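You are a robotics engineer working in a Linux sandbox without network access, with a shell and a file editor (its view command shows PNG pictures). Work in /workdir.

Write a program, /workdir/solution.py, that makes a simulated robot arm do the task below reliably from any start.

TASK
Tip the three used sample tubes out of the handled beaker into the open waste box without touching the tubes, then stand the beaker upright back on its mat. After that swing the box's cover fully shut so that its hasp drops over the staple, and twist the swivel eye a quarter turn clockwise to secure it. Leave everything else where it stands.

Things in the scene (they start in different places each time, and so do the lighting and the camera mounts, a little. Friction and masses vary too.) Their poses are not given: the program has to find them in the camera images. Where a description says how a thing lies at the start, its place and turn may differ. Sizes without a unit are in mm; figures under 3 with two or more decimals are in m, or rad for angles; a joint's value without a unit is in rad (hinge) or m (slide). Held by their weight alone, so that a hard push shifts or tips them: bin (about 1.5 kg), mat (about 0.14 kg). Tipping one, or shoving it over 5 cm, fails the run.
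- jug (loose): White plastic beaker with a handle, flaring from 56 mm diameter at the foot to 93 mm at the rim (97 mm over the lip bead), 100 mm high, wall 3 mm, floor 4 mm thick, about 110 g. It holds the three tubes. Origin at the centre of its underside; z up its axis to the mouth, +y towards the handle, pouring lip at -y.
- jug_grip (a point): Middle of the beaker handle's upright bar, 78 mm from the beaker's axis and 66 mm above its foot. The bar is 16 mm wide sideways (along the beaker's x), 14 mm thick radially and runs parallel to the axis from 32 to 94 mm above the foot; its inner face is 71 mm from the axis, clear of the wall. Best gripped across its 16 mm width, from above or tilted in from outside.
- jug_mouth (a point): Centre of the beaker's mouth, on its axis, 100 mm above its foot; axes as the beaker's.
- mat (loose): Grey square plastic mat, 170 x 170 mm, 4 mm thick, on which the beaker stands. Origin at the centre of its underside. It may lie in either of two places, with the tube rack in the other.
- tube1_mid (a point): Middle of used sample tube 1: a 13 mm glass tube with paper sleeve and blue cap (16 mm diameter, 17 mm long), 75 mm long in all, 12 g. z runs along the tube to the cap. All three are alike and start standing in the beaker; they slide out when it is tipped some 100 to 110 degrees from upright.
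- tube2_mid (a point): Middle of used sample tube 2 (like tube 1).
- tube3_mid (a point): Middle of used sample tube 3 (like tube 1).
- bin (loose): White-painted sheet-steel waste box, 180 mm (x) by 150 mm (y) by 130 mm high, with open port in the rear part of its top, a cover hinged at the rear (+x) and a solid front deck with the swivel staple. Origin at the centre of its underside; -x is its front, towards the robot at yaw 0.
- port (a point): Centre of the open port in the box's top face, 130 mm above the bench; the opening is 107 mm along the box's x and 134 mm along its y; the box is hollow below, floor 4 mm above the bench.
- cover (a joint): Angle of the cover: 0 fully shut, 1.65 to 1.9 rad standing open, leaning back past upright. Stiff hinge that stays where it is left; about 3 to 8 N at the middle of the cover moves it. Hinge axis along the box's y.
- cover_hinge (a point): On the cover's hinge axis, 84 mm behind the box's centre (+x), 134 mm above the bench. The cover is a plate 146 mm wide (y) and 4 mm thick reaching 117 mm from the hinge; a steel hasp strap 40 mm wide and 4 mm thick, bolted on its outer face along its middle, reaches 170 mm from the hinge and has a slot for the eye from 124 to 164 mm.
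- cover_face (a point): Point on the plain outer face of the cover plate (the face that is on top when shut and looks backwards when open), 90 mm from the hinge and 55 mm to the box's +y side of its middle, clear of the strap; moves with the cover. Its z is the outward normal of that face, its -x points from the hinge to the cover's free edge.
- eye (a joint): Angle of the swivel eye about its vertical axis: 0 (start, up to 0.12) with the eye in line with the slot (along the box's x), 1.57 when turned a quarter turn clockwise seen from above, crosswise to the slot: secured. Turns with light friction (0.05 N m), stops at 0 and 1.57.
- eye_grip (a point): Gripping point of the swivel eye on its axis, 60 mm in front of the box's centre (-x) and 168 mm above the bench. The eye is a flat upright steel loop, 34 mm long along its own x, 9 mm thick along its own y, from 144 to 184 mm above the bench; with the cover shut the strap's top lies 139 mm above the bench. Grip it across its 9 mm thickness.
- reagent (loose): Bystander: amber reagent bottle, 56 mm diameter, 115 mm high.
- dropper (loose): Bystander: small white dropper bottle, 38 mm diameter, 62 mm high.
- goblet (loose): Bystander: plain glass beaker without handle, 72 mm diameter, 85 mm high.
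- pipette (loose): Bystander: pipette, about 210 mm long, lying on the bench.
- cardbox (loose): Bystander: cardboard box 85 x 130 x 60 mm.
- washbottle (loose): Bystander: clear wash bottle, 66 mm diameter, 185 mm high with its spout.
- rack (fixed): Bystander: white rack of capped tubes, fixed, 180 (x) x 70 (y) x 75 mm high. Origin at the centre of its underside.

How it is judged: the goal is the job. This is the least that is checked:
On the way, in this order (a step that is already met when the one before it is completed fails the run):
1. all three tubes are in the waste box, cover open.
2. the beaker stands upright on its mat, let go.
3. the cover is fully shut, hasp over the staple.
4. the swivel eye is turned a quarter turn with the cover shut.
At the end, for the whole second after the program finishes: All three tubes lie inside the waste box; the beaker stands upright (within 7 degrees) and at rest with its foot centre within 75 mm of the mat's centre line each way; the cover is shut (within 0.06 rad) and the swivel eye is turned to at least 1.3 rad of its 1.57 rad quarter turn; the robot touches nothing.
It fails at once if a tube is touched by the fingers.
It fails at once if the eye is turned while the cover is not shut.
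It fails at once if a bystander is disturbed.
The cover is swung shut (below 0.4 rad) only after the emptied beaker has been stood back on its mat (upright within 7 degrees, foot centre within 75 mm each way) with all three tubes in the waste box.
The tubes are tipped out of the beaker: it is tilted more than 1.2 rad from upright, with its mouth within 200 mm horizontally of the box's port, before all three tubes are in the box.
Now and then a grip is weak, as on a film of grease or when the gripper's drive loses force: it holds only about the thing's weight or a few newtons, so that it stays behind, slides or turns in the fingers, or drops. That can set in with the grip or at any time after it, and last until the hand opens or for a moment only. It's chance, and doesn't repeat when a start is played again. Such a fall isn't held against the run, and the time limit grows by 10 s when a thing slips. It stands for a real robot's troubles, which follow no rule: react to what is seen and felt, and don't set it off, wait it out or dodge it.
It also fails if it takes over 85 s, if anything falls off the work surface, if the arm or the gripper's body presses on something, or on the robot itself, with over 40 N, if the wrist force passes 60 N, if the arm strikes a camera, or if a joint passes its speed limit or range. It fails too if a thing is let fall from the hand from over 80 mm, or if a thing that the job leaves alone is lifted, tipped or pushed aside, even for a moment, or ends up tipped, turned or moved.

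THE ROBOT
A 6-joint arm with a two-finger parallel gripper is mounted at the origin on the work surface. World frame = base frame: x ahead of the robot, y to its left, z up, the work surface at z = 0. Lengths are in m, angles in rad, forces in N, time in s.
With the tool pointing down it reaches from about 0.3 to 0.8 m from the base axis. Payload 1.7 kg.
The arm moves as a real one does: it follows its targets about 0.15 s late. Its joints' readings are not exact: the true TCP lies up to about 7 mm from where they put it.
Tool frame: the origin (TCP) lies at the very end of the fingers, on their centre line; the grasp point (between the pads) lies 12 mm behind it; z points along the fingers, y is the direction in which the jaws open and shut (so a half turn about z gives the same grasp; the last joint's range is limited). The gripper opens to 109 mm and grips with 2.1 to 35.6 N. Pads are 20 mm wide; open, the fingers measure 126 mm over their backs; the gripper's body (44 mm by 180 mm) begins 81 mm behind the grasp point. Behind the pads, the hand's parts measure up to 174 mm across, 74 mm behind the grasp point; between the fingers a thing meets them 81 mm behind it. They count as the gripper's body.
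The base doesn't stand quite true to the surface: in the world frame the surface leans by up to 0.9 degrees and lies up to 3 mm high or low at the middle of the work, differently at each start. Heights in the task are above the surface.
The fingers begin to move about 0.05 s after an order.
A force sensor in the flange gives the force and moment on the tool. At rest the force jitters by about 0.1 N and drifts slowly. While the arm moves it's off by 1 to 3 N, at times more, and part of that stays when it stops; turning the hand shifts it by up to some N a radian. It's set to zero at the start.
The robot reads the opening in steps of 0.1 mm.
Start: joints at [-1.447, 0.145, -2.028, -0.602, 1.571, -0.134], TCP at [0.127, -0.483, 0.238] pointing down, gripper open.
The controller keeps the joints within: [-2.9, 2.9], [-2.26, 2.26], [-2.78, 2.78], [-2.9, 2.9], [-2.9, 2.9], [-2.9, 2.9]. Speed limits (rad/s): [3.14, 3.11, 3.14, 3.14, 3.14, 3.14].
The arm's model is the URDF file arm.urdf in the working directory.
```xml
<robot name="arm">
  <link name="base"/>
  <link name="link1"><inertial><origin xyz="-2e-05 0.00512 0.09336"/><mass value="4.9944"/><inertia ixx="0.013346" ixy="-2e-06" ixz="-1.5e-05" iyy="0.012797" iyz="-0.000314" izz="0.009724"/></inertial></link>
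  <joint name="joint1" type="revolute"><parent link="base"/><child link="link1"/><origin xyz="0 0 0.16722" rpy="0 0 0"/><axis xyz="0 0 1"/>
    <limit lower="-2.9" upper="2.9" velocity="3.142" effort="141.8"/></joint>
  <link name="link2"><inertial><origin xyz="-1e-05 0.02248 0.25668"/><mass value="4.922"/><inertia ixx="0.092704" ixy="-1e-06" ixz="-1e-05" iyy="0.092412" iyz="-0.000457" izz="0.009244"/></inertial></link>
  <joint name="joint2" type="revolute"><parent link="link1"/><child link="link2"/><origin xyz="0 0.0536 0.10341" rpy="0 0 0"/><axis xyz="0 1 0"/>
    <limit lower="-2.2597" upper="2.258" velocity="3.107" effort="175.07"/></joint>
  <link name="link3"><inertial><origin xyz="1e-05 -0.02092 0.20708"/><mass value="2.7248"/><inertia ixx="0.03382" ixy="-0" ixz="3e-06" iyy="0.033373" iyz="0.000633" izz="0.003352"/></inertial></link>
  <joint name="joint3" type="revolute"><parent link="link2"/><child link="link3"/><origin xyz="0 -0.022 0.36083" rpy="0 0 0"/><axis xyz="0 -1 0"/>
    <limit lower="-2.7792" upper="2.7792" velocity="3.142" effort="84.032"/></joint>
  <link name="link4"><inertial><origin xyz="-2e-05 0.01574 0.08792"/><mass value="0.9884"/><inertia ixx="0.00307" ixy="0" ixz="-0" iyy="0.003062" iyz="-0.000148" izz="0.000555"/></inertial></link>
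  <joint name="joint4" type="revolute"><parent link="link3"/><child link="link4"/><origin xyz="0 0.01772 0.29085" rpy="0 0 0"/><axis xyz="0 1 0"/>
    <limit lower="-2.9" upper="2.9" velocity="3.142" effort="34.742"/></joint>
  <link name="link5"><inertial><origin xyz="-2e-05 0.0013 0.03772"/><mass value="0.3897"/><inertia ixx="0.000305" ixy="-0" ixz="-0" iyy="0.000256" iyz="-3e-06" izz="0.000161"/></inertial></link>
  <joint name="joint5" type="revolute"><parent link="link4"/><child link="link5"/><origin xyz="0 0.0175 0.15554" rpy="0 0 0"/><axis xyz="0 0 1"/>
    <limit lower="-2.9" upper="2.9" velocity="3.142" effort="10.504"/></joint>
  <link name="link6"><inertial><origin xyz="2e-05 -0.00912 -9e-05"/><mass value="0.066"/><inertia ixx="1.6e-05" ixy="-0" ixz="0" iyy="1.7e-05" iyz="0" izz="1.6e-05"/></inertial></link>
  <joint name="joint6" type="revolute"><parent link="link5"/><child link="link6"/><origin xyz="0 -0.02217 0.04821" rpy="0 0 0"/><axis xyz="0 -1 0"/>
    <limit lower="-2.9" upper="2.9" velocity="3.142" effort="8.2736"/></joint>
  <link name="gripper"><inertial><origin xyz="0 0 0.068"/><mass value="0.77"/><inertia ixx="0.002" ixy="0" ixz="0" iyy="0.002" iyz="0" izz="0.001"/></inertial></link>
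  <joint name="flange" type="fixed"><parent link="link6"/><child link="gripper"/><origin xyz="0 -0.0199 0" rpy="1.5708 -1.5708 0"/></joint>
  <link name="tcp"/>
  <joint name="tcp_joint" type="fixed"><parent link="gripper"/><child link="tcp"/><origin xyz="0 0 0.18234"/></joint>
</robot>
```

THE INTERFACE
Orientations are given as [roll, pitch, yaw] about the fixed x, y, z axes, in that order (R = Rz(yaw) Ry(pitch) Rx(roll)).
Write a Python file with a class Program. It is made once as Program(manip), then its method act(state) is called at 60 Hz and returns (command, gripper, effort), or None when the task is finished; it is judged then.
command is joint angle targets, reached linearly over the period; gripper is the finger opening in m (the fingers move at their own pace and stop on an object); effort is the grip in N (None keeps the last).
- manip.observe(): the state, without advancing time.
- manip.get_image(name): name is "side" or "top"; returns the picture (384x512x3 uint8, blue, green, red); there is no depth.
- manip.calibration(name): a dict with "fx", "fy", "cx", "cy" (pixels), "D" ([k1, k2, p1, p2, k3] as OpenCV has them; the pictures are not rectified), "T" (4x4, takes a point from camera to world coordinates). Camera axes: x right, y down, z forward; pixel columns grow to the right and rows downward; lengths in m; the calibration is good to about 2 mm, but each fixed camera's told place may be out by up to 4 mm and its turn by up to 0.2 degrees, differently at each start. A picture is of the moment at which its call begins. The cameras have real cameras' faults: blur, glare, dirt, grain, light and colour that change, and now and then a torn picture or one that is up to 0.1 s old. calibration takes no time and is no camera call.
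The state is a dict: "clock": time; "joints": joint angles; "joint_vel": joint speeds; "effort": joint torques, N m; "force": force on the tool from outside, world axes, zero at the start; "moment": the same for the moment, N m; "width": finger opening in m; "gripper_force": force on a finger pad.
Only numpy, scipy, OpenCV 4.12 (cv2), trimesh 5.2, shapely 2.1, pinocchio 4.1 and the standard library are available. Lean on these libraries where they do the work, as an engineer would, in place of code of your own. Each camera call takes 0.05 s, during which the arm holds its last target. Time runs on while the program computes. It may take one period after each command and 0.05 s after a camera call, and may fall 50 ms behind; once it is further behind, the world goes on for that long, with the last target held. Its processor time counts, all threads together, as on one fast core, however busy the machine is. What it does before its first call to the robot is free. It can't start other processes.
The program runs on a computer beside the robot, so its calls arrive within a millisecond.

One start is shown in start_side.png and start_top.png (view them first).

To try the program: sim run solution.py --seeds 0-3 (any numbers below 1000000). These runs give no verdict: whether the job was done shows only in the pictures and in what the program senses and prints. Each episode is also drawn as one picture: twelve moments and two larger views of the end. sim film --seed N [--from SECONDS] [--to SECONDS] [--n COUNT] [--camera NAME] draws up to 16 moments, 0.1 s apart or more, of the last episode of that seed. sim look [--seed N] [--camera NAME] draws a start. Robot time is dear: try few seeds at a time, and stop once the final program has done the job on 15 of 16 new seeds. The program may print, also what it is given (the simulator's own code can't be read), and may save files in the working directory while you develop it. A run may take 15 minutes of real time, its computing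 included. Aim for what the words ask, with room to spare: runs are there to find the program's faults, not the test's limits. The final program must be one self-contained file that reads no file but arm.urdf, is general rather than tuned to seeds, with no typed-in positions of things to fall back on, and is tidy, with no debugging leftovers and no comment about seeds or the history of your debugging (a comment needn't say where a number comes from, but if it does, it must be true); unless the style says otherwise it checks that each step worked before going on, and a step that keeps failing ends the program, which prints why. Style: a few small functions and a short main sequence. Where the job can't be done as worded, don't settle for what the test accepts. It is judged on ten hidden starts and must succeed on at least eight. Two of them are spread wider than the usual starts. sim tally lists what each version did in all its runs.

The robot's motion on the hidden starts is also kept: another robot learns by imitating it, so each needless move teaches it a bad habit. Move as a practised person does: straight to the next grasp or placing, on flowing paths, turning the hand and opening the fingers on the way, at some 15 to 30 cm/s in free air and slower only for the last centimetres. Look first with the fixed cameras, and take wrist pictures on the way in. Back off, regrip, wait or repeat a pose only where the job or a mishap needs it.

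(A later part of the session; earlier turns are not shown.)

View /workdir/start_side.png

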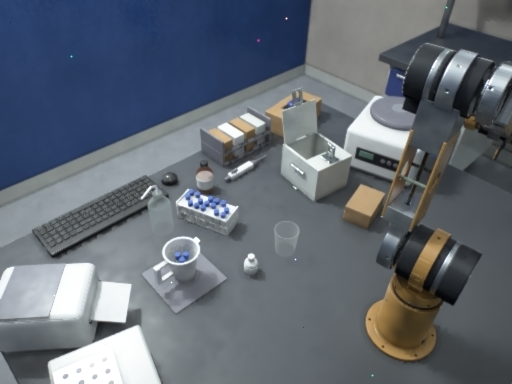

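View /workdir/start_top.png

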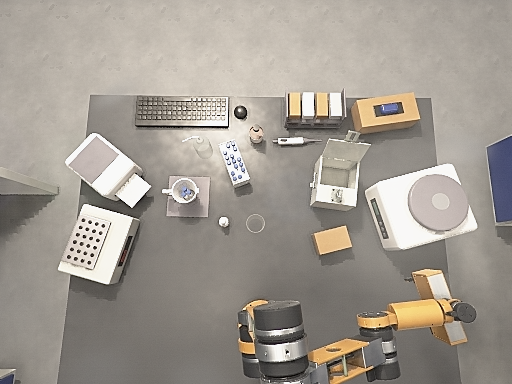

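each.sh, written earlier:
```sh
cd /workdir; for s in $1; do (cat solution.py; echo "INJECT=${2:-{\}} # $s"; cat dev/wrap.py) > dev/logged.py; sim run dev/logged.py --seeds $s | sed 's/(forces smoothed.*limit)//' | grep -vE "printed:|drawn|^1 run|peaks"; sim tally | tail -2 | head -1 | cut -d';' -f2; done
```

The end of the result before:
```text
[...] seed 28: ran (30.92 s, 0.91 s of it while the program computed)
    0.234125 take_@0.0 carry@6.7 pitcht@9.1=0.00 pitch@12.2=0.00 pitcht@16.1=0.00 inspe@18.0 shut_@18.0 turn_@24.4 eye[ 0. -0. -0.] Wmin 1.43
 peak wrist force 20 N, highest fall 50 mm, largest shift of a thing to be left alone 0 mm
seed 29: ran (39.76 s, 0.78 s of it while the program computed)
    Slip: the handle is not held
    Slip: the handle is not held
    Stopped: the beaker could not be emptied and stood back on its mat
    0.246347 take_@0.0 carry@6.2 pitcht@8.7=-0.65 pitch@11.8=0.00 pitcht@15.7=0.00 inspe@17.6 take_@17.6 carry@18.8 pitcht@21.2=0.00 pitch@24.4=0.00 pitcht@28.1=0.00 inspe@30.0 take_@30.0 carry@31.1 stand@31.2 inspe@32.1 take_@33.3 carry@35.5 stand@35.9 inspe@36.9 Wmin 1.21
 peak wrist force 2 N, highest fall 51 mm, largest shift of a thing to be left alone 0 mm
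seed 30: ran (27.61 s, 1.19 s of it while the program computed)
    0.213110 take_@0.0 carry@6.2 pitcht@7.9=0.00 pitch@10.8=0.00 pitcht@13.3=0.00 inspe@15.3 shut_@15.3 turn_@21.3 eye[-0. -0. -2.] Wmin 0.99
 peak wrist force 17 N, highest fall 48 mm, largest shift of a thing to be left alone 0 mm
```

```bash
cd /workdir; cp data/r_0.246347.pkl keep/a29.pkl; python3 - <<'E'
import sys; sys.path.insert(0,'dev')
from an import *
ims=[]
for t in ('0.246347','0.209718','0.228220'):
  d=pickle.load(open(f'data/r_{t}.pkl','rb')); J=d['home']
  for ph,n,st,im in d['pics'][1:3]+[p for p in d['pics'] if p[0][:4] in('insp','end')][:10 if t[4]=='6' else 1]:
    v=View(M(im,d['cal']),n); s,j=refine([v],jug_edges,J); ims.append(cv2.putText(crop(v,J[:3,3]+.07*Z,32,300),'%.1f b%.3f s%.2f'%(st['clock'],cap_blue(v,j),s),(3,15),0,.55,(0,0,255),2))
  if t[4]=='6': print([(round(s['clock'],1),round(s['width']*1000,1),round(s['gripper_force'])) for p,s,c in d['log'][::6] if 30.8<s['clock']<31.4 or 35.2<s['clock']<36.2])
while len(ims)%6: ims.append(ims[0]*0)
cv2.imwrite('pics/z.png',np.vstack([np.hstack(ims[i:i+6]) for i in range(0,len(ims),6)]))
E
```

View /workdir/pics/z.png

```text
[(30.9, 38.0, 0), (30.9, 22.8, 0), (31.1, 15.7, 35), (31.1, 15.7, 35), (31.2, 15.9, 17), (31.4, 15.9, 16), (35.3, 38.0, 0), (35.4, 22.8, 0), (35.5, 15.9, 35), (35.6, 15.9, 35), (35.7, 15.9, 35), (35.8, 15.9, 35), (35.9, 15.9, 35), (36.0, 16.0, 10), (36.1, 16.0, 9), (36.2, 16.0, 9)]
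```

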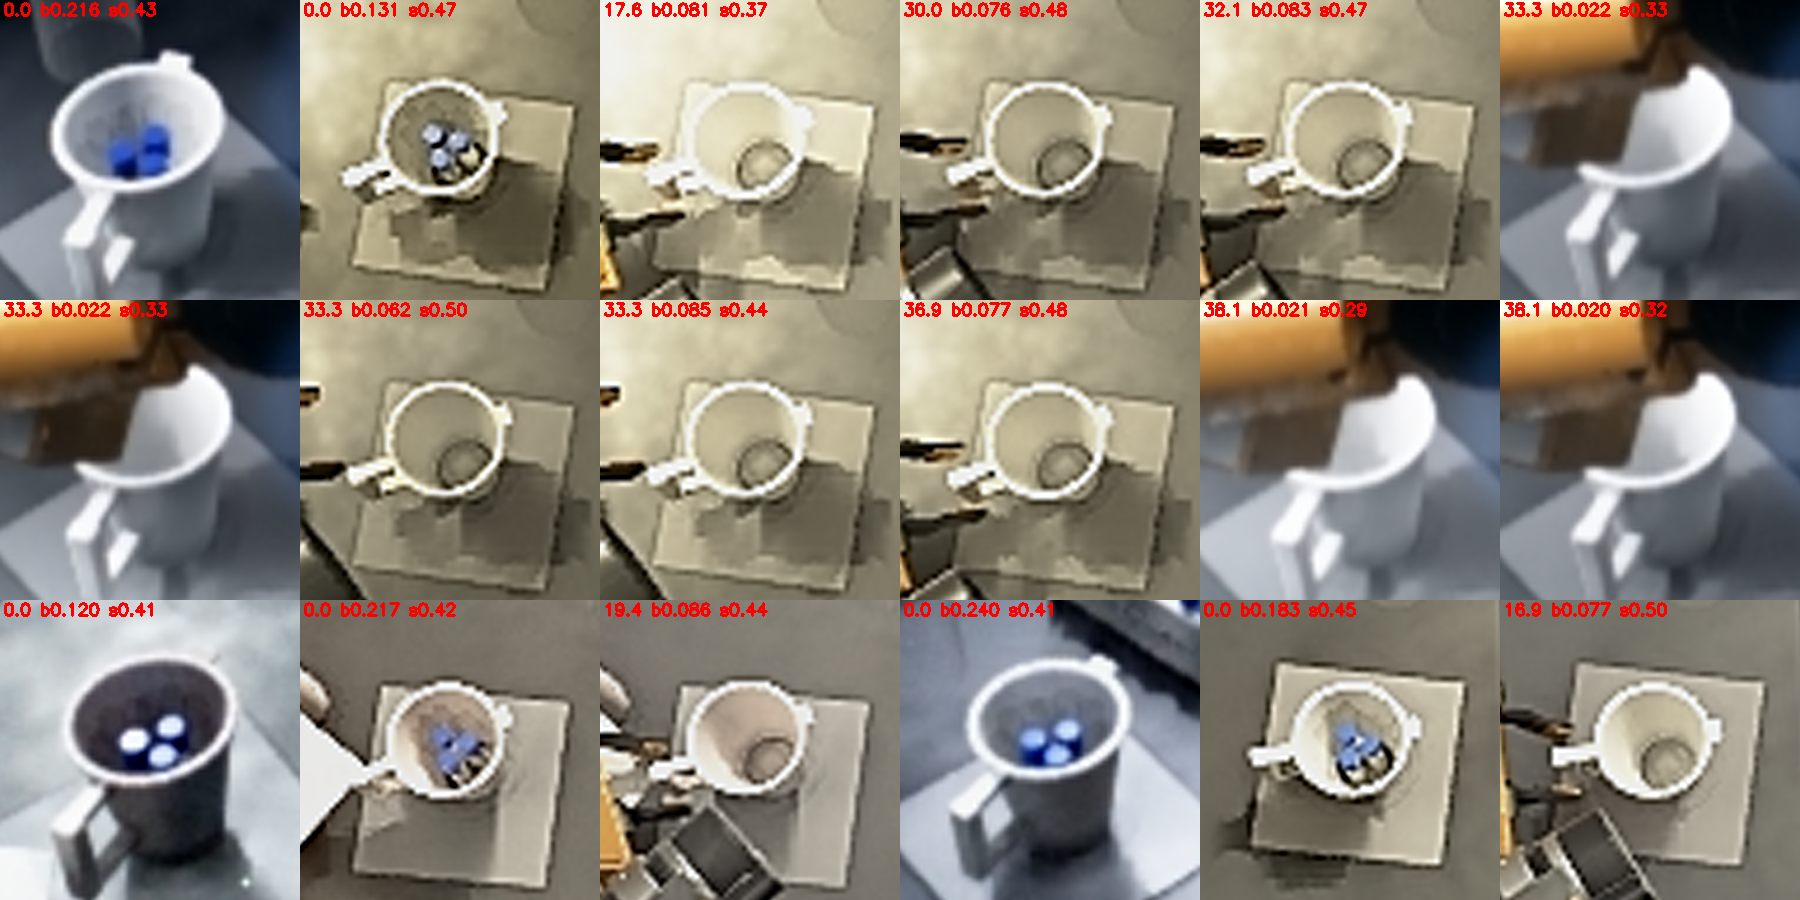

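```bash
cd /workdir; PYTHONPATH=dev python3 - <<'E'
from ed import *
cut('''    """How much bluer''',"def pitched",'''    """How much bluer than white, and than its surroundings, the bluest small patch inside the beaker's mouth is."""
    spots = grid(np.linspace(-0.036, 0.036, 25), np.linspace(-0.036, 0.036, 25), 0.09)
    patch = cv2.remap(view.image, *view.project(spots, jug[None]), cv2.INTER_LINEAR).reshape(25, 25, 3)
    blue, _, red = cv2.blur(patch, (4, 4)).reshape(-1, 3)[norm(spots[:, :2], axis=1) < 0.036].T
    tint = (blue - red) / (blue + red + 10)
    return tint.max() - max(np.median(tint), 0)


''')
rep("> 0.55 * cap_blue","> 0.5 * cap_blue")
cut("        lifting = fk","        yield from self.hold(0.2)",'''        place = self.home @ self.grip
        for rest in (grasp, place):
            if norm((self.hand - rest)[:3, 3]) < 0.02 and self.state["width"] > 0.014:
                yield from self.move((rest, 0.08), blend=0.3)
                yield from self.hold(0.15)
                return
''')
rep("        place = self.home @ self.grip\n        passed","        passed")
rep("if self.gripping(0.009):                # an","if self.state[\"width\"] < 0.011:         # an")
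cut("    def gripping(","    def pitch(","")
rep("if not self.gripping(0.016):",'if abs(self.state["width"] - 0.016) > 0.003 or self.state["gripper_force"] < 0.5 * self.effort:')
rep('"the handle is not held"','"the handle is not firmly held"')
rep("range(TRIES + 1)","range(TRIES)"); rep("TRIES = 3","TRIES = 5")
save()
w=open('dev/wrap.py').read()
a=w.index("    def gripping"); b=w.index("    def pitch"); w=w[:a]+w[b:]
w=w.replace("        c=super().act(st);","        if s.weak and st['clock']<s.weak+.3: st=dict(st,gripper_force=35.)\n        c=super().act(st);")
open('dev/wrap.py','w').write(w)
E
python3 - <<'E'
import sys; sys.path.insert(0,'dev')
from an import *
for f in glob.glob('data/r_*')+glob.glob('keep/a1[57]*'):
  d=pickle.load(open(f,'rb')); V=[view(d,'start',n) for n in CAMERAS]; J=find_jug(V); b=cap_blue(V[1],J); o=[]
  for ph,n,st,im in d['pics']:
    if ph[:4]=='insp' and n=='top': v=View(M(im,d['cal']),n); o.append('%.0fs:%.2f'%(st['clock'],cap_blue(v,refine([v],jug_edges,d['home'])[1])/b))
  print(f[-12:],'%.3f'%b,*o)
E
```

```text
0.246347.pkl 0.068 18s:-0.44 30s:-1.29 32s:-1.04 33s:-1.44 33s:-0.87 37s:-1.28 38s:-1.17 38s:-0.68
0.232809.pkl 0.206 14s:0.05
0.225254.pkl 0.217 17s:-0.22
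0.212525.pkl 0.063 15s:0.01 16s:0.00 16s:0.00
0.219360.pkl 0.258 18s:-0.11
0.234575.pkl 0.103 8s:3.05 9s:3.52 9s:3.37 21s:-0.02
0.220008.pkl 0.213 16s:-0.13 16s:-0.14 16s:-0.13
0.216723.pkl 0.192 8s:1.62 10s:1.25 10s:1.29 23s:-0.01 24s:-0.06 24s:-0.07
0.257751.pkl 0.137 18s:-0.08
0.214909.pkl 0.192 17s:2.10 28s:-0.13
0.250814.pkl 0.227 17s:-0.18
0.235206.pkl 0.175 17s:-0.14
0.253660.pkl 0.237 16s:0.06
0.213110.pkl 0.227 15s:0.02
0.201417.pkl 0.198 17s:-0.09
0.228220.pkl 0.181 17s:-0.16
0.225653.pkl 0.212 13s:1.61 14s:1.63 14s:1.61 27s:-0.16
0.222385.pkl 0.169 16s:0.12
0.227434.pkl 0.233 23s:-0.05
0.263887.pkl 0.218 16s:-0.20
0.234300.pkl 0.134 17s:0.00
0.246963.pkl 0.266 19s:1.39 31s:-0.05
0.261159.pkl 0.104 9s:1.19 21s:-0.27
0.229246.pkl 0.144 19s:0.00
0.233628.pkl 0.213 17s:-0.03
0.222951.pkl 0.130 17s:-0.30
0.234125.pkl 0.167 18s:-0.15
0.209718.pkl 0.178 19s:-0.15
keep/a17.pkl 0.266 19s:1.39 31s:-0.05
keep/a15.pkl 0.192 17s:2.10 28s:-0.13
```

```bash
cd /workdir; PYTHONPATH=dev python3 - <<'E'
from ed import *
rep('> 0.5 * cap_blue(self.first["top"], self.start)','> max(0.5 * cap_blue(self.first["top"], self.start), 0.02)'); save()
E
bash dev/each.sh "29 27 19 9" "{'0.246347':('turn_eye',1.9,99,2.1),'0.209718':('carry_out_and_back',1.7,99,2.1),'0.233628':('carry_out_and_back',7.3,99,2.1),'0.234300':('carry_out_and_back',3.8,99,3.5)}"; python3 dev/an.py 4; sed -n '/^# -* planning/,$p' solution.py
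```

View /workdir/pics/end.png

```text
seed 29: ran (35.35 s, 1.45 s of it while the program computed)
    INJECT ('turn_eye', 1.9, 99, 2.1) 26.55
    Slip: the eye did not follow the hand
    0.246347 take_@0.0 carry@6.7 pitcht@9.1=0.00 pitch@12.4=0.00 pitcht@16.3=0.00 inspe@18.2 shut_@18.2 turn_@24.6 eye[0. 0. 3.] Wmin 1.19
 peak wrist force 20 N, highest fall 80 mm, largest shift of a thing to be left alone 0 mm
seed 27: ran (13.68 s, 1.1 s of it while the program computed)
    INJECT ('carry_out_and_back', 1.7, 99, 2.1) 8.525
    Slip: the handle is not firmly held
    Stopped: the beaker has fallen and does not stand upright on the bench
    0.209718 take_@0.0 carry@6.8 pitcht@9.3=0.00 stand@10.6 inspe@11.4 Wmin 1.78
 peak wrist force 2 N, highest fall 174 mm, largest shift of a thing to be left alone 0 mm
seed 19: ran (35.85 s, 1.28 s of it while the program computed)
    INJECT ('carry_out_and_back', 7.3, 99, 2.1) 12.9833
    Slip: the beaker turned in the fingers
    0.233628 take_@0.0 carry@5.7 pitcht@7.6=0.00 pitch@10.8=0.00 pitcht@14.2=0.52 pitch@14.8=0.91 stand@14.8 pitch@16.7=0.91 inspe@22.3 shut_@23.6 turn_@29.1 eye[-0.  0. -5.] Wmin 1.25
 peak wrist force 19 N, highest fall 59 mm, largest shift of a thing to be left alone 0 mm
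seed 9: ran (27.27 s, 1.63 s of it while the program computed)
    INJECT ('carry_out_and_back', 3.8, 99, 3.5) 10.1
    Slip: the beaker turned in the fingers during the pour
    Stopped: the beaker has fallen and does not stand upright on the bench
    0.234300 take_@0.0 carry@6.3 pitcht@8.5=0.00 pitch@11.6=-0.39 stand@11.6 pitch@18.0=1.04 inspe@24.0 Wmin 1.75
 peak wrist force 7 N, highest fall 0 mm, largest shift of a thing to be left alone 0 mm
0.246347 box moved [ 1. -8.] 0.016 jug score 0.47/0.50 blue -0.057/0.067 [0.55 0.29] 0.5 [ 0.46 -0.28] -0.1
0.209718 box moved [-0.  0.] -0.006 jug score 0.11/0.46 blue -0.051/0.185 [0.54 0.36] 0.38 [ 0.53 -0.23] -0.06
0.233628 box moved [ 3. -2.] 0.003 jug score 0.54/0.56 blue -0.011/0.217 [0.62 0.08] 0.19 [ 0.49 -0.22] -0.17
0.234300 box moved [-0. -0.] -0.007 jug score 0.30/0.26 blue 0.246/0.094 [0.52 0.18] 0.24 [ 0.41 -0.3 ] 0.11
# ---------------------------------------------------------------- planning

ARM = pin.buildModelFromUrdf("arm.urdf")
ARM.jointPlacements[1].translation += np.array([0.004, -0.001, 0.003])   # the hand's mean offset from the cameras' frame
DATA, TCP = ARM.createData(), ARM.getFrameId("tcp")
LOWEST, HIGHEST = ARM.lowerPositionLimit + 0.04, ARM.upperPositionLimit - 0.04
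HIGHEST[2] = -0.2                       # the elbow stays bent
DOWN = pose(turn=np.pi * X)
HAND = np.vstack([grid((-0.022, 0, 0.022), np.linspace(-0.09, 0.09, 13), np.linspace(-0.18, -0.093, 7)),      # its body
                  grid((-0.03, 0.03), (-0.03, 0, 0.03), (-0.2, -0.225, -0.25))])                               # the wrist
PICK_JOINTS = np.array([0.5, 0.8, -1.5, -0.6, 1.1, 0.3])        # first guesses for the inverse kinematics
POUR_JOINTS = np.array([-0.8, 0.6, -1.2, 0.9, 2.4, -1.2])
COVER_JOINTS = np.array([-0.5, 0.6, -1.2, -0.3, 1.6, -0.4])
GRIPS = list(itertools.product((0, 0.15, 0.3, 0.4, 0.5, 0.6, 0.7, 0.8, 0.9), (np.pi / 2, -np.pi / 2)))


def fk(q):
    pin.framesForwardKinematics(ARM, DATA, np.asarray(q))
    return DATA.oMf[TCP].homogeneous


def ik(T, q):
    """Joints near q that reach T, or come close to it at their limits."""
    for _ in range(20):
        error = pin.log6(inv(fk(q)) @ T).vector
        if norm(error) < 5e-5:
            break
        J = pin.computeFrameJacobian(ARM, DATA, q, TCP)
        step = J.T @ np.linalg.solve(J @ J.T + 1e-4 * np.eye(6), error)
        J[:, (q + step > HIGHEST) & (q >= HIGHEST) | (q + step < LOWEST) & (q <= LOWEST)] = 0
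        step = J.T @ np.linalg.solve(J @ J.T + 1e-4 * np.eye(6), error)
        q = np.clip(q + step * min(1, 0.5 / (abs(step).max() + 1e-9)), LOWEST, HIGHEST)
    return q


def strain(T, q):
    """Cost of reaching T: high near the joints' limits, infinite out of reach or too low over the lab's things."""
    q = ik(T, q)
    x, y, z = apply(T, HAND).T
    # The instruments along the bench's sides and the bottles at its back are taller than what stands in the middle.
    floor = np.select([y < -0.49, y < -0.38, (y > 0.475) & (x > 0.47), (y > 0.47) | (x > 0.71)], [0.195, 0.175, 0.133, 0.124], 0.1)
    if abs(fk(q) - T).max() > 1e-3 or DATA.oMi[4].translation[2] < 0.15 or np.any(z < floor):
        return np.inf
    return 0.07 / -q[2] + 0.02 / (min((HIGHEST - q).min(), (q - LOWEST).min()) + 0.01)


def joint_path(q, legs, blend=0.5):
    """60 Hz joint targets along straight legs (pose, speed), with rounded corners and a soft start and end."""
    qs, times, A = [q], [0], fk(q)
    for B, speed in legs:
        length, angle = norm((B - A)[:3, 3]), norm(pin.log3(A[:3, :3].T @ B[:3, :3]))
        n = 1 + int(length / 0.04 + angle / 0.15)
        for i in range(n):
            qs.append(ik(between(A, B, (i + 1) / n), qs[-1]))
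            times.append(times[-1] + max(length / speed / n, angle / 1.2 / n, abs(qs[-1] - qs[-2]).max() / 1.6))
        A = B
    window, ticks = np.hanning(round(60 * blend)), np.arange(0.05 - blend, times[-1] + blend - 0.02, 1 / 60)
    return np.transpose([np.convolve(np.interp(ticks, times, j), window / window.sum(), "valid") for j in np.transpose(qs)])


def pour_legs(box, heading, roll):
    """The beaker's poses and speeds from beside the box to tipped 120 degrees, the rim's lowest point dipping into the port."""
    stages = ((0.125, 0.21, 0.5, FAST), (0.04, 0.195, 1.1, 0.17), (0.016, 0.172, 1.55, 0.14),
              (0.016, 0.128, 1.8, 0.12), (0.016, 0.122, 1.9, 0.06), (0.016, 0.122, 2.09, 0.06))
    spout = pose((0, 0.0485, -0.1), roll * Z)
    return [(box @ pose((0.022 + 0.2 * heading * (z - 0.11), y, z), heading * Z) @ pose(turn=tilt * X) @ spout, speed)
            for y, z, tilt, speed in stages]


def cover_gap(points, poses, cover):
    """The least distance from the cover and its hasp to points carried through the poses."""
    P = np.array([apply(inv(cover) @ T, points) for T in poses])
    P = np.linspace(P[:-1], P[1:], 6)
    parts = (((-0.0585, 0, 0), (0.0585, 0.073, 0.003)), ((-0.085, 0, 0.003), (0.085, 0.02, 0.002)))
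    return min(norm(np.maximum(abs(P - middle) - half, 0), axis=-1).min() for middle, half in parts)


def handle_grip(lean, flip):
    """The hand's pose on the handle in the beaker's frame, leaning outwards, with the jaws one way round or the other."""
    return pose(HOLD, -lean * X) @ DOWN @ pose(0.012 * Z, flip * Z)


def pick_cost(jug, bottle, lean, flip):
    grasp = jug @ handle_grip(lean, flip)
    hand = apply(inv(bottle) @ grasp, HAND)
    columns = [((0, 0, 0.13), 0.033), ((0, 0, 0.18), 0.016), *((p, 0.006) for p in SPOUT)]
    room = min(np.maximum(norm(hand[:, :2] - top[:2], axis=1) - radius, hand[:, 2] - top[2]).min() for top, radius in columns)
    return strain(grasp, PICK_JOINTS + flip * np.eye(6)[5]) + (0.01 / room if room > 0.01 else np.inf)


def best_pour(paths, cover, lean, flip):
    """Cost and legs of the easiest of the paths for that grip."""
    best, grip = (np.inf, None), handle_grip(lean, flip)
    for cost, legs in paths:
        cost += 0.3 * lean + strain(legs[-1][0] @ grip, POUR_JOINTS + flip * np.eye(6)[5])
        if cost < best[0] and cover_gap(apply(grip, HAND), [T for T, _ in legs], cover) > 0.015:
            best = cost, legs
    return best


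def plan_pours(box, angle):
    """The best pour for each grip. Pouring askew and rolling the handle towards the robot add reach."""
    cover = box @ pose(HINGE, angle * Y)
    paths = [(0.2 * roll + 0.5 * abs(heading), pour_legs(box, heading, roll))
             for heading in (0, -0.15, -0.3, -0.42) for roll in (0, 0.25, 0.5, 0.75)]
    paths = [(cost, legs) for cost, legs in paths if cover_gap(JUG_WALL, [T for T, _ in legs], cover) > 0.008]
    return {g: best_pour(paths, cover, *g) for g in GRIPS if g[0] > 0.2}


def plan(jug, bottle, pours):
    """The cost and the choice of the best grip that suits both the pick and the pour."""
    return min(((pours[g][0] + pick_cost(jug, bottle, *g), g) for g in pours if pours[g][1]), default=(np.inf, None))


def plan_turn(jug, bottle, pours):
    """A steep grip, and the pose on the mat to which it can turn the beaker so that a pouring grip fits."""
    steep = sorted((pick_cost(jug, bottle, *g) - 0.1 * g[1], g) for g in GRIPS)[:4]
    options = []
    for shift, yaw in itertools.product(((0, 0, 0), (-0.025, -0.025, 0)), (-0.7, -0.35, 0, 0.35, 0.7, 1)):
        turned = pose(shift) @ jug @ pose(turn=yaw * Z)
        later = plan(turned, bottle, pours)[0] + 0.2 * abs(yaw) + 5 * norm(shift)
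        options += [(cost + pick_cost(turned, bottle, *g) + later, handle_grip(*g), turned) for cost, g in steep]
    cost, grip, turned = min(options, key=lambda option: option[0])
    if cost == np.inf:
        raise Failure("the arm cannot both take the handle and reach the pour without hitting something")
    return grip, turned


def around(A, B, bottle):
    """A pose to pass through if the beaker's straight way from A to B would come near the bottle."""
    way = (B - A)[:2, 3]
    share = (bottle - A)[:2, 3] @ way / (way @ way)
    via = between(A, B, share)
    away = (via - bottle)[:3, 3] * (1, 1, 0)
    return [pose(away * (0.14 / norm(away) - 1)) @ via] if 0 < share < 1 and norm(away) < 0.12 else []


# ---------------------------------------------------------------- the job

class Program:
    def __init__(self, manip):
        self.manip, self.job = manip, self.run()
        self.opening, self.effort = 0.05, 35
        self.felt = deque(maxlen=30)

    def act(self, state):
        self.state, self.hand = state, fk(state["joints"])
        self.felt.append((state["clock"], *state["moment"]))
        try:
            return next(self.job, None)
        except Failure as why:
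            print("Stopped:", why)
            return None

    def run(self):
        self.q = np.array(self.state["joints"])
        self.survey()
        yield from self.empty_beaker()
        yield from self.shut_cover()
        yield from self.turn_eye()

    # Sensing

    def look(self, shots=1):
        return [View(self.manip, name, shots) for name in CAMERAS]

    def survey(self):
        for _ in range(TRIES):
            views = self.look(2)
            self.start, self.box = find_jug(views), find_box(views)
            if self.start is not None and self.box is not None:
                self.first = dict(zip(CAMERAS, views))
                self.bottle, self.cover = find_bottle(views, self.start), cover_angle(views, self.box)
                return
        raise Failure("the beaker or the waste box is not to be seen")

    def moment(self, ago=0.0):
        """The wrist moment some seconds ago, averaged over 0.05 s."""
        clock, *parts = np.transpose(self.felt)
        return np.array([np.interp(clock[-1] - ago - np.arange(4) / 60, clock, p).mean() for p in parts])

    def weight(self, jug):
        """The weight in N that the hand bears, from the moment about the flange; valid at the grasp's orientation."""
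        arm = np.cross(apply(jug, (0, 0.008, 0.048)) - apply(self.hand, -0.182 * Z), -Z)
        return (self.moment() - self.unladen) @ arm / (arm @ arm)

    def pitch(self, cameras=CAMERAS):
        views = [View(self.manip, name).without(self.first[name]) for name in cameras]
        return pitch_in_hand(views, self.hand @ inv(self.grip))

    # Moving

    def clear_above(self):
        return raised(fk(self.q), max(0.21 - self.hand[2, 3], 0))

    def hold(self, seconds):
        for _ in range(round(60 * seconds)):
            yield self.q, self.opening, self.effort

    def move(self, *legs, until=lambda: False, fingers=None, blend=0.5):
        """Returns whether until() cut the move short. fingers is a height and the opening to take once above it."""
        for self.q in joint_path(self.q, legs, blend):
            if fingers and self.hand[2, 3] > fingers[0]:
                self.opening = fingers[1]
            yield self.q, self.opening, self.effort
            if until():
                return True
        return False

    def jaws(self, opening, effort):
        self.opening, self.effort = opening, effort
        yield from self.hold(0.08)
        for _ in range(30):
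            before = self.state["width"]
            yield from self.hold(0.07)
            if abs(self.state["width"] - before) < 0.0005:
                return

    # The beaker

    def empty_beaker(self):
        jug, full = self.start, True
        pours = plan_pours(self.box, self.cover)
        for attempt in range(TRIES):
            cost, choice = plan(jug, self.bottle, pours)
            if norm((jug - self.start)[:2, 3]) < 0.04 and jug[2, 2] > 0.99:
                self.home = jug
            if cost == np.inf:
                self.grip, self.home = plan_turn(self.home, self.bottle, pours)
                route = [(raised(self.home, 0.02), 0.1)]
            else:
                self.grip, pour, above = handle_grip(*choice), pours[choice][1], raised(self.home, 0.135)
                route = [(above, FAST)] + ([(T, FAST) for T in around(above, pour[0][0], self.bottle)] + pour if full else [])
            route, grasp, slipped = [(T @ self.grip, speed) for T, speed in route], jug @ self.grip, False
            yield from self.take_handle(grasp, attempt == 0)
            try:
                yield from self.carry_out_and_back(route)
            except Slip as why:
                print("Slip:", why)
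                slipped = True
                yield from self.stand_slipped_beaker([T for T, _ in route[1:]], grasp)
            yield from self.jaws(0.05, 35)
            jug, full = yield from self.inspect_beaker(slipped)
            if not full and jug[2, 2] > 0.99 and norm((jug - self.start)[:2, 3]) < 0.05:
                return
        raise Failure("the beaker could not be emptied and stood back on its mat")

    def take_handle(self, grasp, from_start):
        legs = [(grasp, 0.08)]
        if self.hand[2, 3] > grasp[2, 3] + 0.03:
            legs.insert(0, (raised(grasp, 0.025), 0.2))
        if norm((grasp - self.hand)[:2, 3]) > 0.025:
            legs.insert(0, (raised(grasp, 0.135), FAST))
        if from_start:
            via = between(self.hand, grasp, 0.4)
            via[:3, 3] = apply(self.box, (-0.13, 0, 0.25))
            legs.insert(0, (via, FAST))
        yield from self.move(*legs, blend=0.65)
        self.unladen = self.moment()
        yield from self.jaws(0, 35)

    def carry_out_and_back(self, route):
        """Lift the beaker to the route's start above the mat, pour along the rest of it, if any, and set it down."""
        start, place = fk(self.q), self.home @ self.grip
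        out = [(raised(start, 0.015), 0.05), (raised(start, (route[0][0] - place)[2, 3]), 0.2), *route]
        back = [(T, 0.24) for T, _ in route[::-1]] + [(raised(place, 0.015), 0.18), (place, 0.04)]
        if len(route) == 1:
            yield from self.carry(out + back, lambda jug: False)
        else:
            yield from self.carry(out, lambda jug: jug[2, 2] < np.cos(0.36) and jug[2, 3] > 0.1)
            yield from self.hold(0.3)
            if self.pitch():
                raise Slip("the beaker turned in the fingers during the pour")
            yield from self.carry(back, lambda jug: norm((jug - self.home)[:3, 3]) < 0.13)
        yield from self.hold(0.1)

    def carry(self, legs, glance_due):
        """Move with the beaker, minding the grip and glancing at it once; in doubt, stop for a proper look."""
        glanced, settled = False, 0
        for command in self.move(*legs, blend=0.7):
            jug = self.hand @ inv(self.grip)
            height = (self.hand - self.home @ self.grip)[2, 3]
            if abs(self.state["width"] - 0.016) > 0.003 or self.state["gripper_force"] < 0.5 * self.effort:
                raise Slip("the handle is not firmly held")
            if 0.006 < height < 0.07 and jug[2, 2] > 0.99 and self.weight(jug) < 0.75:
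                raise Slip("the hand does not bear the beaker's weight")
            jolt = norm(self.moment() - 2 * self.moment(0.1) + self.moment(0.2))
            doubt = height > 0.04 and self.state["clock"] > settled and jolt > 0.5
            if not glanced and glance_due(jug):
                glanced, doubt, settled = True, doubt or self.pitch(["top"]) > 0.3, self.state["clock"] + 0.6
            if doubt:
                yield from self.hold(0.45)
                if self.pitch():
                    raise Slip("the beaker turned in the fingers")
                settled = self.state["clock"] + 0.8
            yield command

    def stand_slipped_beaker(self, route, grasp):
        """Bring the beaker back, rest the edge of its foot on the mat and let it pivot upright in slack fingers."""
        place = self.home @ self.grip
        for rest in (grasp, place):
            if norm((self.hand - rest)[:3, 3]) < 0.02 and self.state["width"] > 0.014:
                yield from self.move((rest, 0.08), blend=0.3)
                yield from self.hold(0.15)
                return
        yield from self.hold(0.2)
        if self.state["width"] < 0.014:
            return
        passed = [T for T in route if T[:3, 2] @ place[:3, 2] > self.hand[:3, 2] @ place[:3, 2]]
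        yield from self.move(*[(raised(T, 0.025), 0.14) for T in [fk(self.q), *passed[::-1]]], (raised(place, 0.12), 0.14), blend=1)
        yield from self.hold(0.4)
        if self.state["width"] < 0.014:
            return
        pitch, free = max(self.pitch(), 0), self.moment()
        pitches = np.linspace(0, 1.45, 30)
        arc = (pose(TOE, np.outer(pitches, X)) @ pose(HOLD - TOE))[:, :3, 3] @ self.home[:3, :3].T
        arc -= arc[0]                               # where the pads are when the beaker stands on its toe at each pitch
        over = pose(arc[abs(pitches - pitch).argmin()] * (1, 1, 0)) @ place
        yield from self.move((raised(over, 0.08), 0.12))
        yield from self.move((raised(over, -0.003), 0.04), until=lambda: norm(self.moment() - free) > 0.1)
        yield from self.jaws(0, 2.5)
        rise = (self.hand - place)[2, 3]
        last = abs(arc[:14, 2] - rise).argmin()
        if last == 13:                              # beyond this pitch the height no longer tells it
            last = max(last, abs(pitches - pitch).argmin())
        slid = np.linspace(rise - arc[last, 2], 0, last + 1) - 0.003
        yield from self.move(*[(pose(p - arc[last] * (1, 1, 0) + h * Z) @ over, 0.06) for p, h in zip(arc[last::-1], slid)])
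        yield from self.hold(0.2)

    def inspect_beaker(self, slipped):
        """The released beaker's pose and whether tubes are left in it."""
        top, jug = View(self.manip, "top"), None
        if not slipped:
            jug = best_fit([top], jug_edges, [self.home], 0.75 * refine([self.first["top"]], jug_edges, self.start)[0])
        if jug is None:
            yield from self.move((self.clear_above(), 0.2))
            side, top = self.look(2)
            jug = find_jug([side, top])
        if jug is None:
            raise Failure("the beaker has fallen and does not stand upright on the bench")
        return jug, cap_blue(top, jug) > max(0.5 * cap_blue(self.first["top"], self.start), 0.02)

    # The box

    def shut_cover(self):
        """Push the hasp over by its end, where the least force is needed, sliding inwards to press it home."""
        def on_strap(angle, radius, side=0.0):
            tip = apply(pose(HINGE, angle * Y), (-radius, side, 0.005)) + 0.008 * X
            return self.box @ pose(tip, -lean * np.clip(angle - 0.4, 0, 1) * Y) @ DOWN

        back = pose(self.box[:3, 0] * (0.022 - 0.17 * np.cos(self.cover)))
        for lean in (0, 0.15, 0.3, 0.45):
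            if strain(back @ on_strap(1.57, 0.152), COVER_JOINTS) < 0.2:
                break
        arc = [(on_strap(a, r), 0.13) for a, r in ((1.57, 0.152), (1.3, 0.149), (1.05, 0.143), (0.8, 0.132), (0.5, 0.112), (0.06, 0.098))]
        yield from self.move((self.clear_above(), 0.22), (back @ on_strap(1.57, 0.152, 0.12), FAST),
                             (back @ on_strap(1.57, 0.152), 0.2), fingers=(0.16, 0.014))
        free = self.state["force"][2]
        stopped = yield from self.move(*arc, (raised(on_strap(0, 0.098), -0.02), 0.025), until=lambda: self.state["force"][2] - free > 10)
        self.q = ik(raised(fk(self.q), 0.005), self.q)
        if not stopped or self.hand[2, 3] - self.box[2, 3] > STRAP_TOP + 0.014:
            raise Failure("the cover did not come down on the box")

    def find_eye(self):
        """The grasp on the eye: its height as felt on the strap, its place allowing for any slide of the box."""
        box = best_fit(self.look(), box_edges, self.box @ pose(np.outer((0, -0.025), X)), 0.2)
        if box is None or norm(apply(box, EYE) - apply(self.box, EYE)) < 0.007:
            box = self.box
        return raised(box, self.hand[2, 3] - STRAP_TOP - box[2, 3]) @ pose(EYE) @ DOWN

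    def side_push(self, free):
        """The level force on the fingertips, from the change of the moment, which is quieter than the force."""
        return np.cross(Z, self.moment() - free) / 0.17

    def centre_on_eye(self):
        """Close until a finger touches the eye, then shift to put it midway between the pads. Returns the shift."""
        free, across = self.moment(), self.hand[:3, 1]
        for self.opening in np.arange(self.opening, 0.008, -0.0008):
            yield self.q, self.opening, self.effort
            push = self.side_push(free) @ across
            if abs(push) > 0.8:
                shift = pose(np.sign(push) * across * (self.state["width"] - 0.009) / 2)
                yield from self.move((shift @ fk(self.q), 0.06), blend=0.2)
                return shift
        return pose()

    def twist(self, grasp, start, free):
        """Turn the gripped eye to its stop, giving way sideways so as not to shove the box. Returns the eased grasp."""
        for phase in np.linspace(0, np.pi, 120):
            share = (1 - np.cos(phase)) / 2
            # The sensor's offset fades as the hand turns back to about where it was zeroed.
            push = np.clip(self.side_push((1 - share) * free), -4, 4)
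            grasp = pose(0.0015 * np.sin(phase) * push / 60) @ grasp
            self.q = ik(grasp @ pose(turn=(start + share * (1.55 - start)) * Z), self.q)
            yield self.q, self.opening, self.effort
        yield from self.hold(0.1)
        return grasp

    def turn_eye(self):
        start, grasp = 0.05, self.find_eye()
        yield from self.move((raised(fk(self.q), 0.018), 0.08), (grasp @ pose(turn=start * Z), 0.12),
                             fingers=(self.hand[2, 3] + 0.002, 0.036), blend=0.35)
        free = self.moment()
        grasp = (yield from self.centre_on_eye()) @ grasp
        for _ in range(TRIES):
            yield from self.jaws(0, 15)
            if self.state["width"] < 0.005:
                raise Failure("the eye is not between the fingers")
            grasp = yield from self.twist(grasp, start, free)
            if self.state["width"] < 0.011:         # an eye that lags the hand holds the jaws apart
                yield from self.jaws(0.03, 15)
                yield from self.move((raised(fk(self.q), 0.06), 0.2), blend=0.35)
                return
            print("Slip: the eye did not follow the hand")
            start = 0.6
            yield from self.jaws(0.05, 15)
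            yield from self.move((grasp @ pose(turn=start * Z), 0.12), blend=0.35)
        raise Failure("the eye could not be turned")
```

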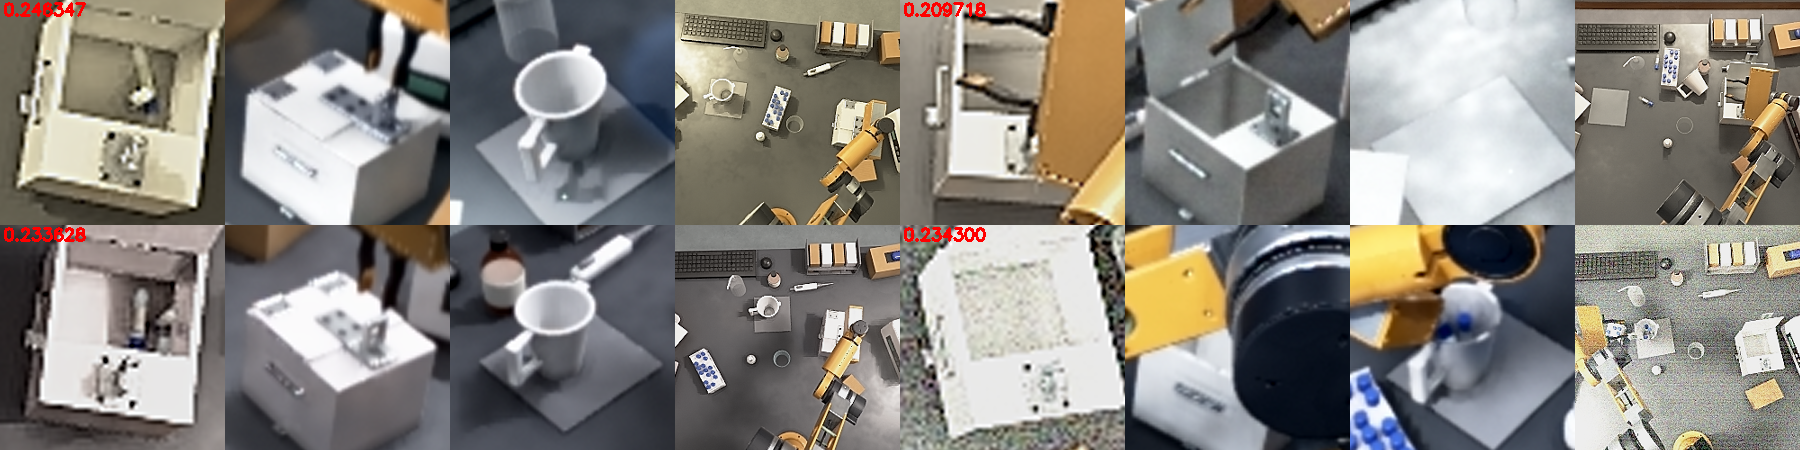

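```bash
cd /workdir; python3 dev/pp.py data/r_0.209718.pkl; cat > dev/rs.py <<'E'
import sys; sys.path.insert(0,'dev')
from an import *
ims=[]
for f in ['data/r_%s.pkl'%t for t in('0.209718','0.233628','0.234300','0.225653')]+glob.glob('keep/a1*')+sorted(glob.glob('data/r_*'),key=os.path.getmtime)[-22:-3]:
    d=pickle.load(open(f,'rb')); L=[]
    for l in d['log']:
        if l[0][:4] in('pour','carr') or (L and l[0][:4]=='stan' and l[1]['clock']<te+.4): L.append(l[1]); te=l[1]['clock'] if l[0][:4]!='stan' else te
        elif L: break
    if len(L)<80: continue
    t=np.array([s['clock'] for s in L]); T=np.array([fk(s['joints']) for s in L]); Mo=np.array([s['moment'] for s in L])
    V=np.array([Ti[:3,:3]@(lambda v:v[:3]+np.cross(v[3:],-.06*Z))(pin.computeFrameJacobian(ARM,DATA,s['joints'],TCP)@s['joint_vel']) for Ti,s in zip(T,L)])
    at=lambda Q,ago:np.array([np.interp(t-ago,t,p) for p in Q.reshape(len(t),-1).T]).T; sm=lambda Q,ago=0:np.mean([at(Q,ago+i/60) for i in range(4)],0)
    A=(V-at(V,1/15))*15; com=(T@inv(d['grip'])@[0,.008,.048,1])[:,:3]-(T@[0,0,-.182,1])[:,:3]; y=T[:,:3,1]; dot=lambda a:(a*y).sum(1)
    F=np.c_[sm(dot(np.cross(T[:,:3,2],-9.81*Z))),dot(np.cross(T[:,:3,2],-A))]; r0=sm(dot(Mo)-.14*dot(np.cross(com,-9.81*Z)))[:,0]+.14*dot(np.cross(com,A))
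    ok=(at(T[:,2,3],.3)[:,0]>.085)&(T[:,2,3]>.085); hp=lambda Q:Q.reshape(len(t),-1)-at(Q,.2)
    c=np.linalg.lstsq(hp(F)[ok],hp(r0)[ok,0])[0]; r=hp(r0-F@[.06,.06])[:,0]*ok
    print(f[-12:],100*c,'max %.3f at %.1f'%(abs(r).max(),t[abs(r).argmax()]))
    im=np.full((130,600,3),255,np.uint8); im[[35,65,95]]=200; cv2.polylines(im,[np.c_[(t-t[0])*48,65-300*r].astype(np.int32)],False,(0,0,0)); ims.append(cv2.putText(im,f[-12:],(3,12),0,.45,(0,0,255)))
while len(ims)%3: ims.append(ims[0]*0)
cv2.imwrite('pics/z.png',np.vstack([np.hstack(ims[i:i+3]) for i in range(0,len(ims),3)]))
E
python3 dev/rs.py
```

View /workdir/pics/z.png

```text
data/r_0.209718.pkl
  9.3  top tilt 0.36  2  7 10 12 11 12 10 [ 8]  9 11 14 13 10  9  9  7  0 -1  0 ms 13 7
0.209718.pkl [4.13 4.62] max 0.288 at 8.8
0.233628.pkl [5.26 6.71] max 0.075 at 10.0
0.234300.pkl [7.  7.6] max 0.041 at 8.9
0.225653.pkl [-22.86   7.33] max 0.279 at 7.2
keep/a17.pkl [8.75 2.89] max 0.240 at 8.5
keep/a16.pkl [5.77 5.35] max 0.064 at 11.3
keep/a12.pkl [5.82 0.83] max 0.665 at 10.9
keep/a15.pkl [10.64 -6.19] max 0.175 at 7.7
0.225254.pkl [6.21 6.64] max 0.103 at 11.2
0.229246.pkl [6.14 6.52] max 0.080 at 12.7
0.219360.pkl [5.83 6.32] max 0.096 at 12.0
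0.263887.pkl [5.27 6.95] max 0.086 at 10.8
0.222385.pkl [7.75 6.09] max 0.111 at 10.5
0.201417.pkl [6.95 7.01] max 0.107 at 10.9
0.250814.pkl [6.69 6.35] max 0.071 at 11.5
0.232809.pkl [6.17 6.04] max 0.074 at 9.3
0.228220.pkl [6.55 7.35] max 0.074 at 11.2
0.225653.pkl [-22.86   7.33] max 0.279 at 7.2
0.222951.pkl [5.72 6.49] max 0.059 at 11.1
0.235206.pkl [6.71 8.22] max 0.104 at 10.6
0.253660.pkl [5.93 6.66] max 0.074 at 10.6
0.261159.pkl [0. 0.] max 0.000 at 6.4
0.234125.pkl [6.21 8.16] max 0.077 at 11.7
0.213110.pkl [5.63 6.09] max 0.092 at 10.4
0.246347.pkl [6.88 6.17] max 0.092 at 11.8
```

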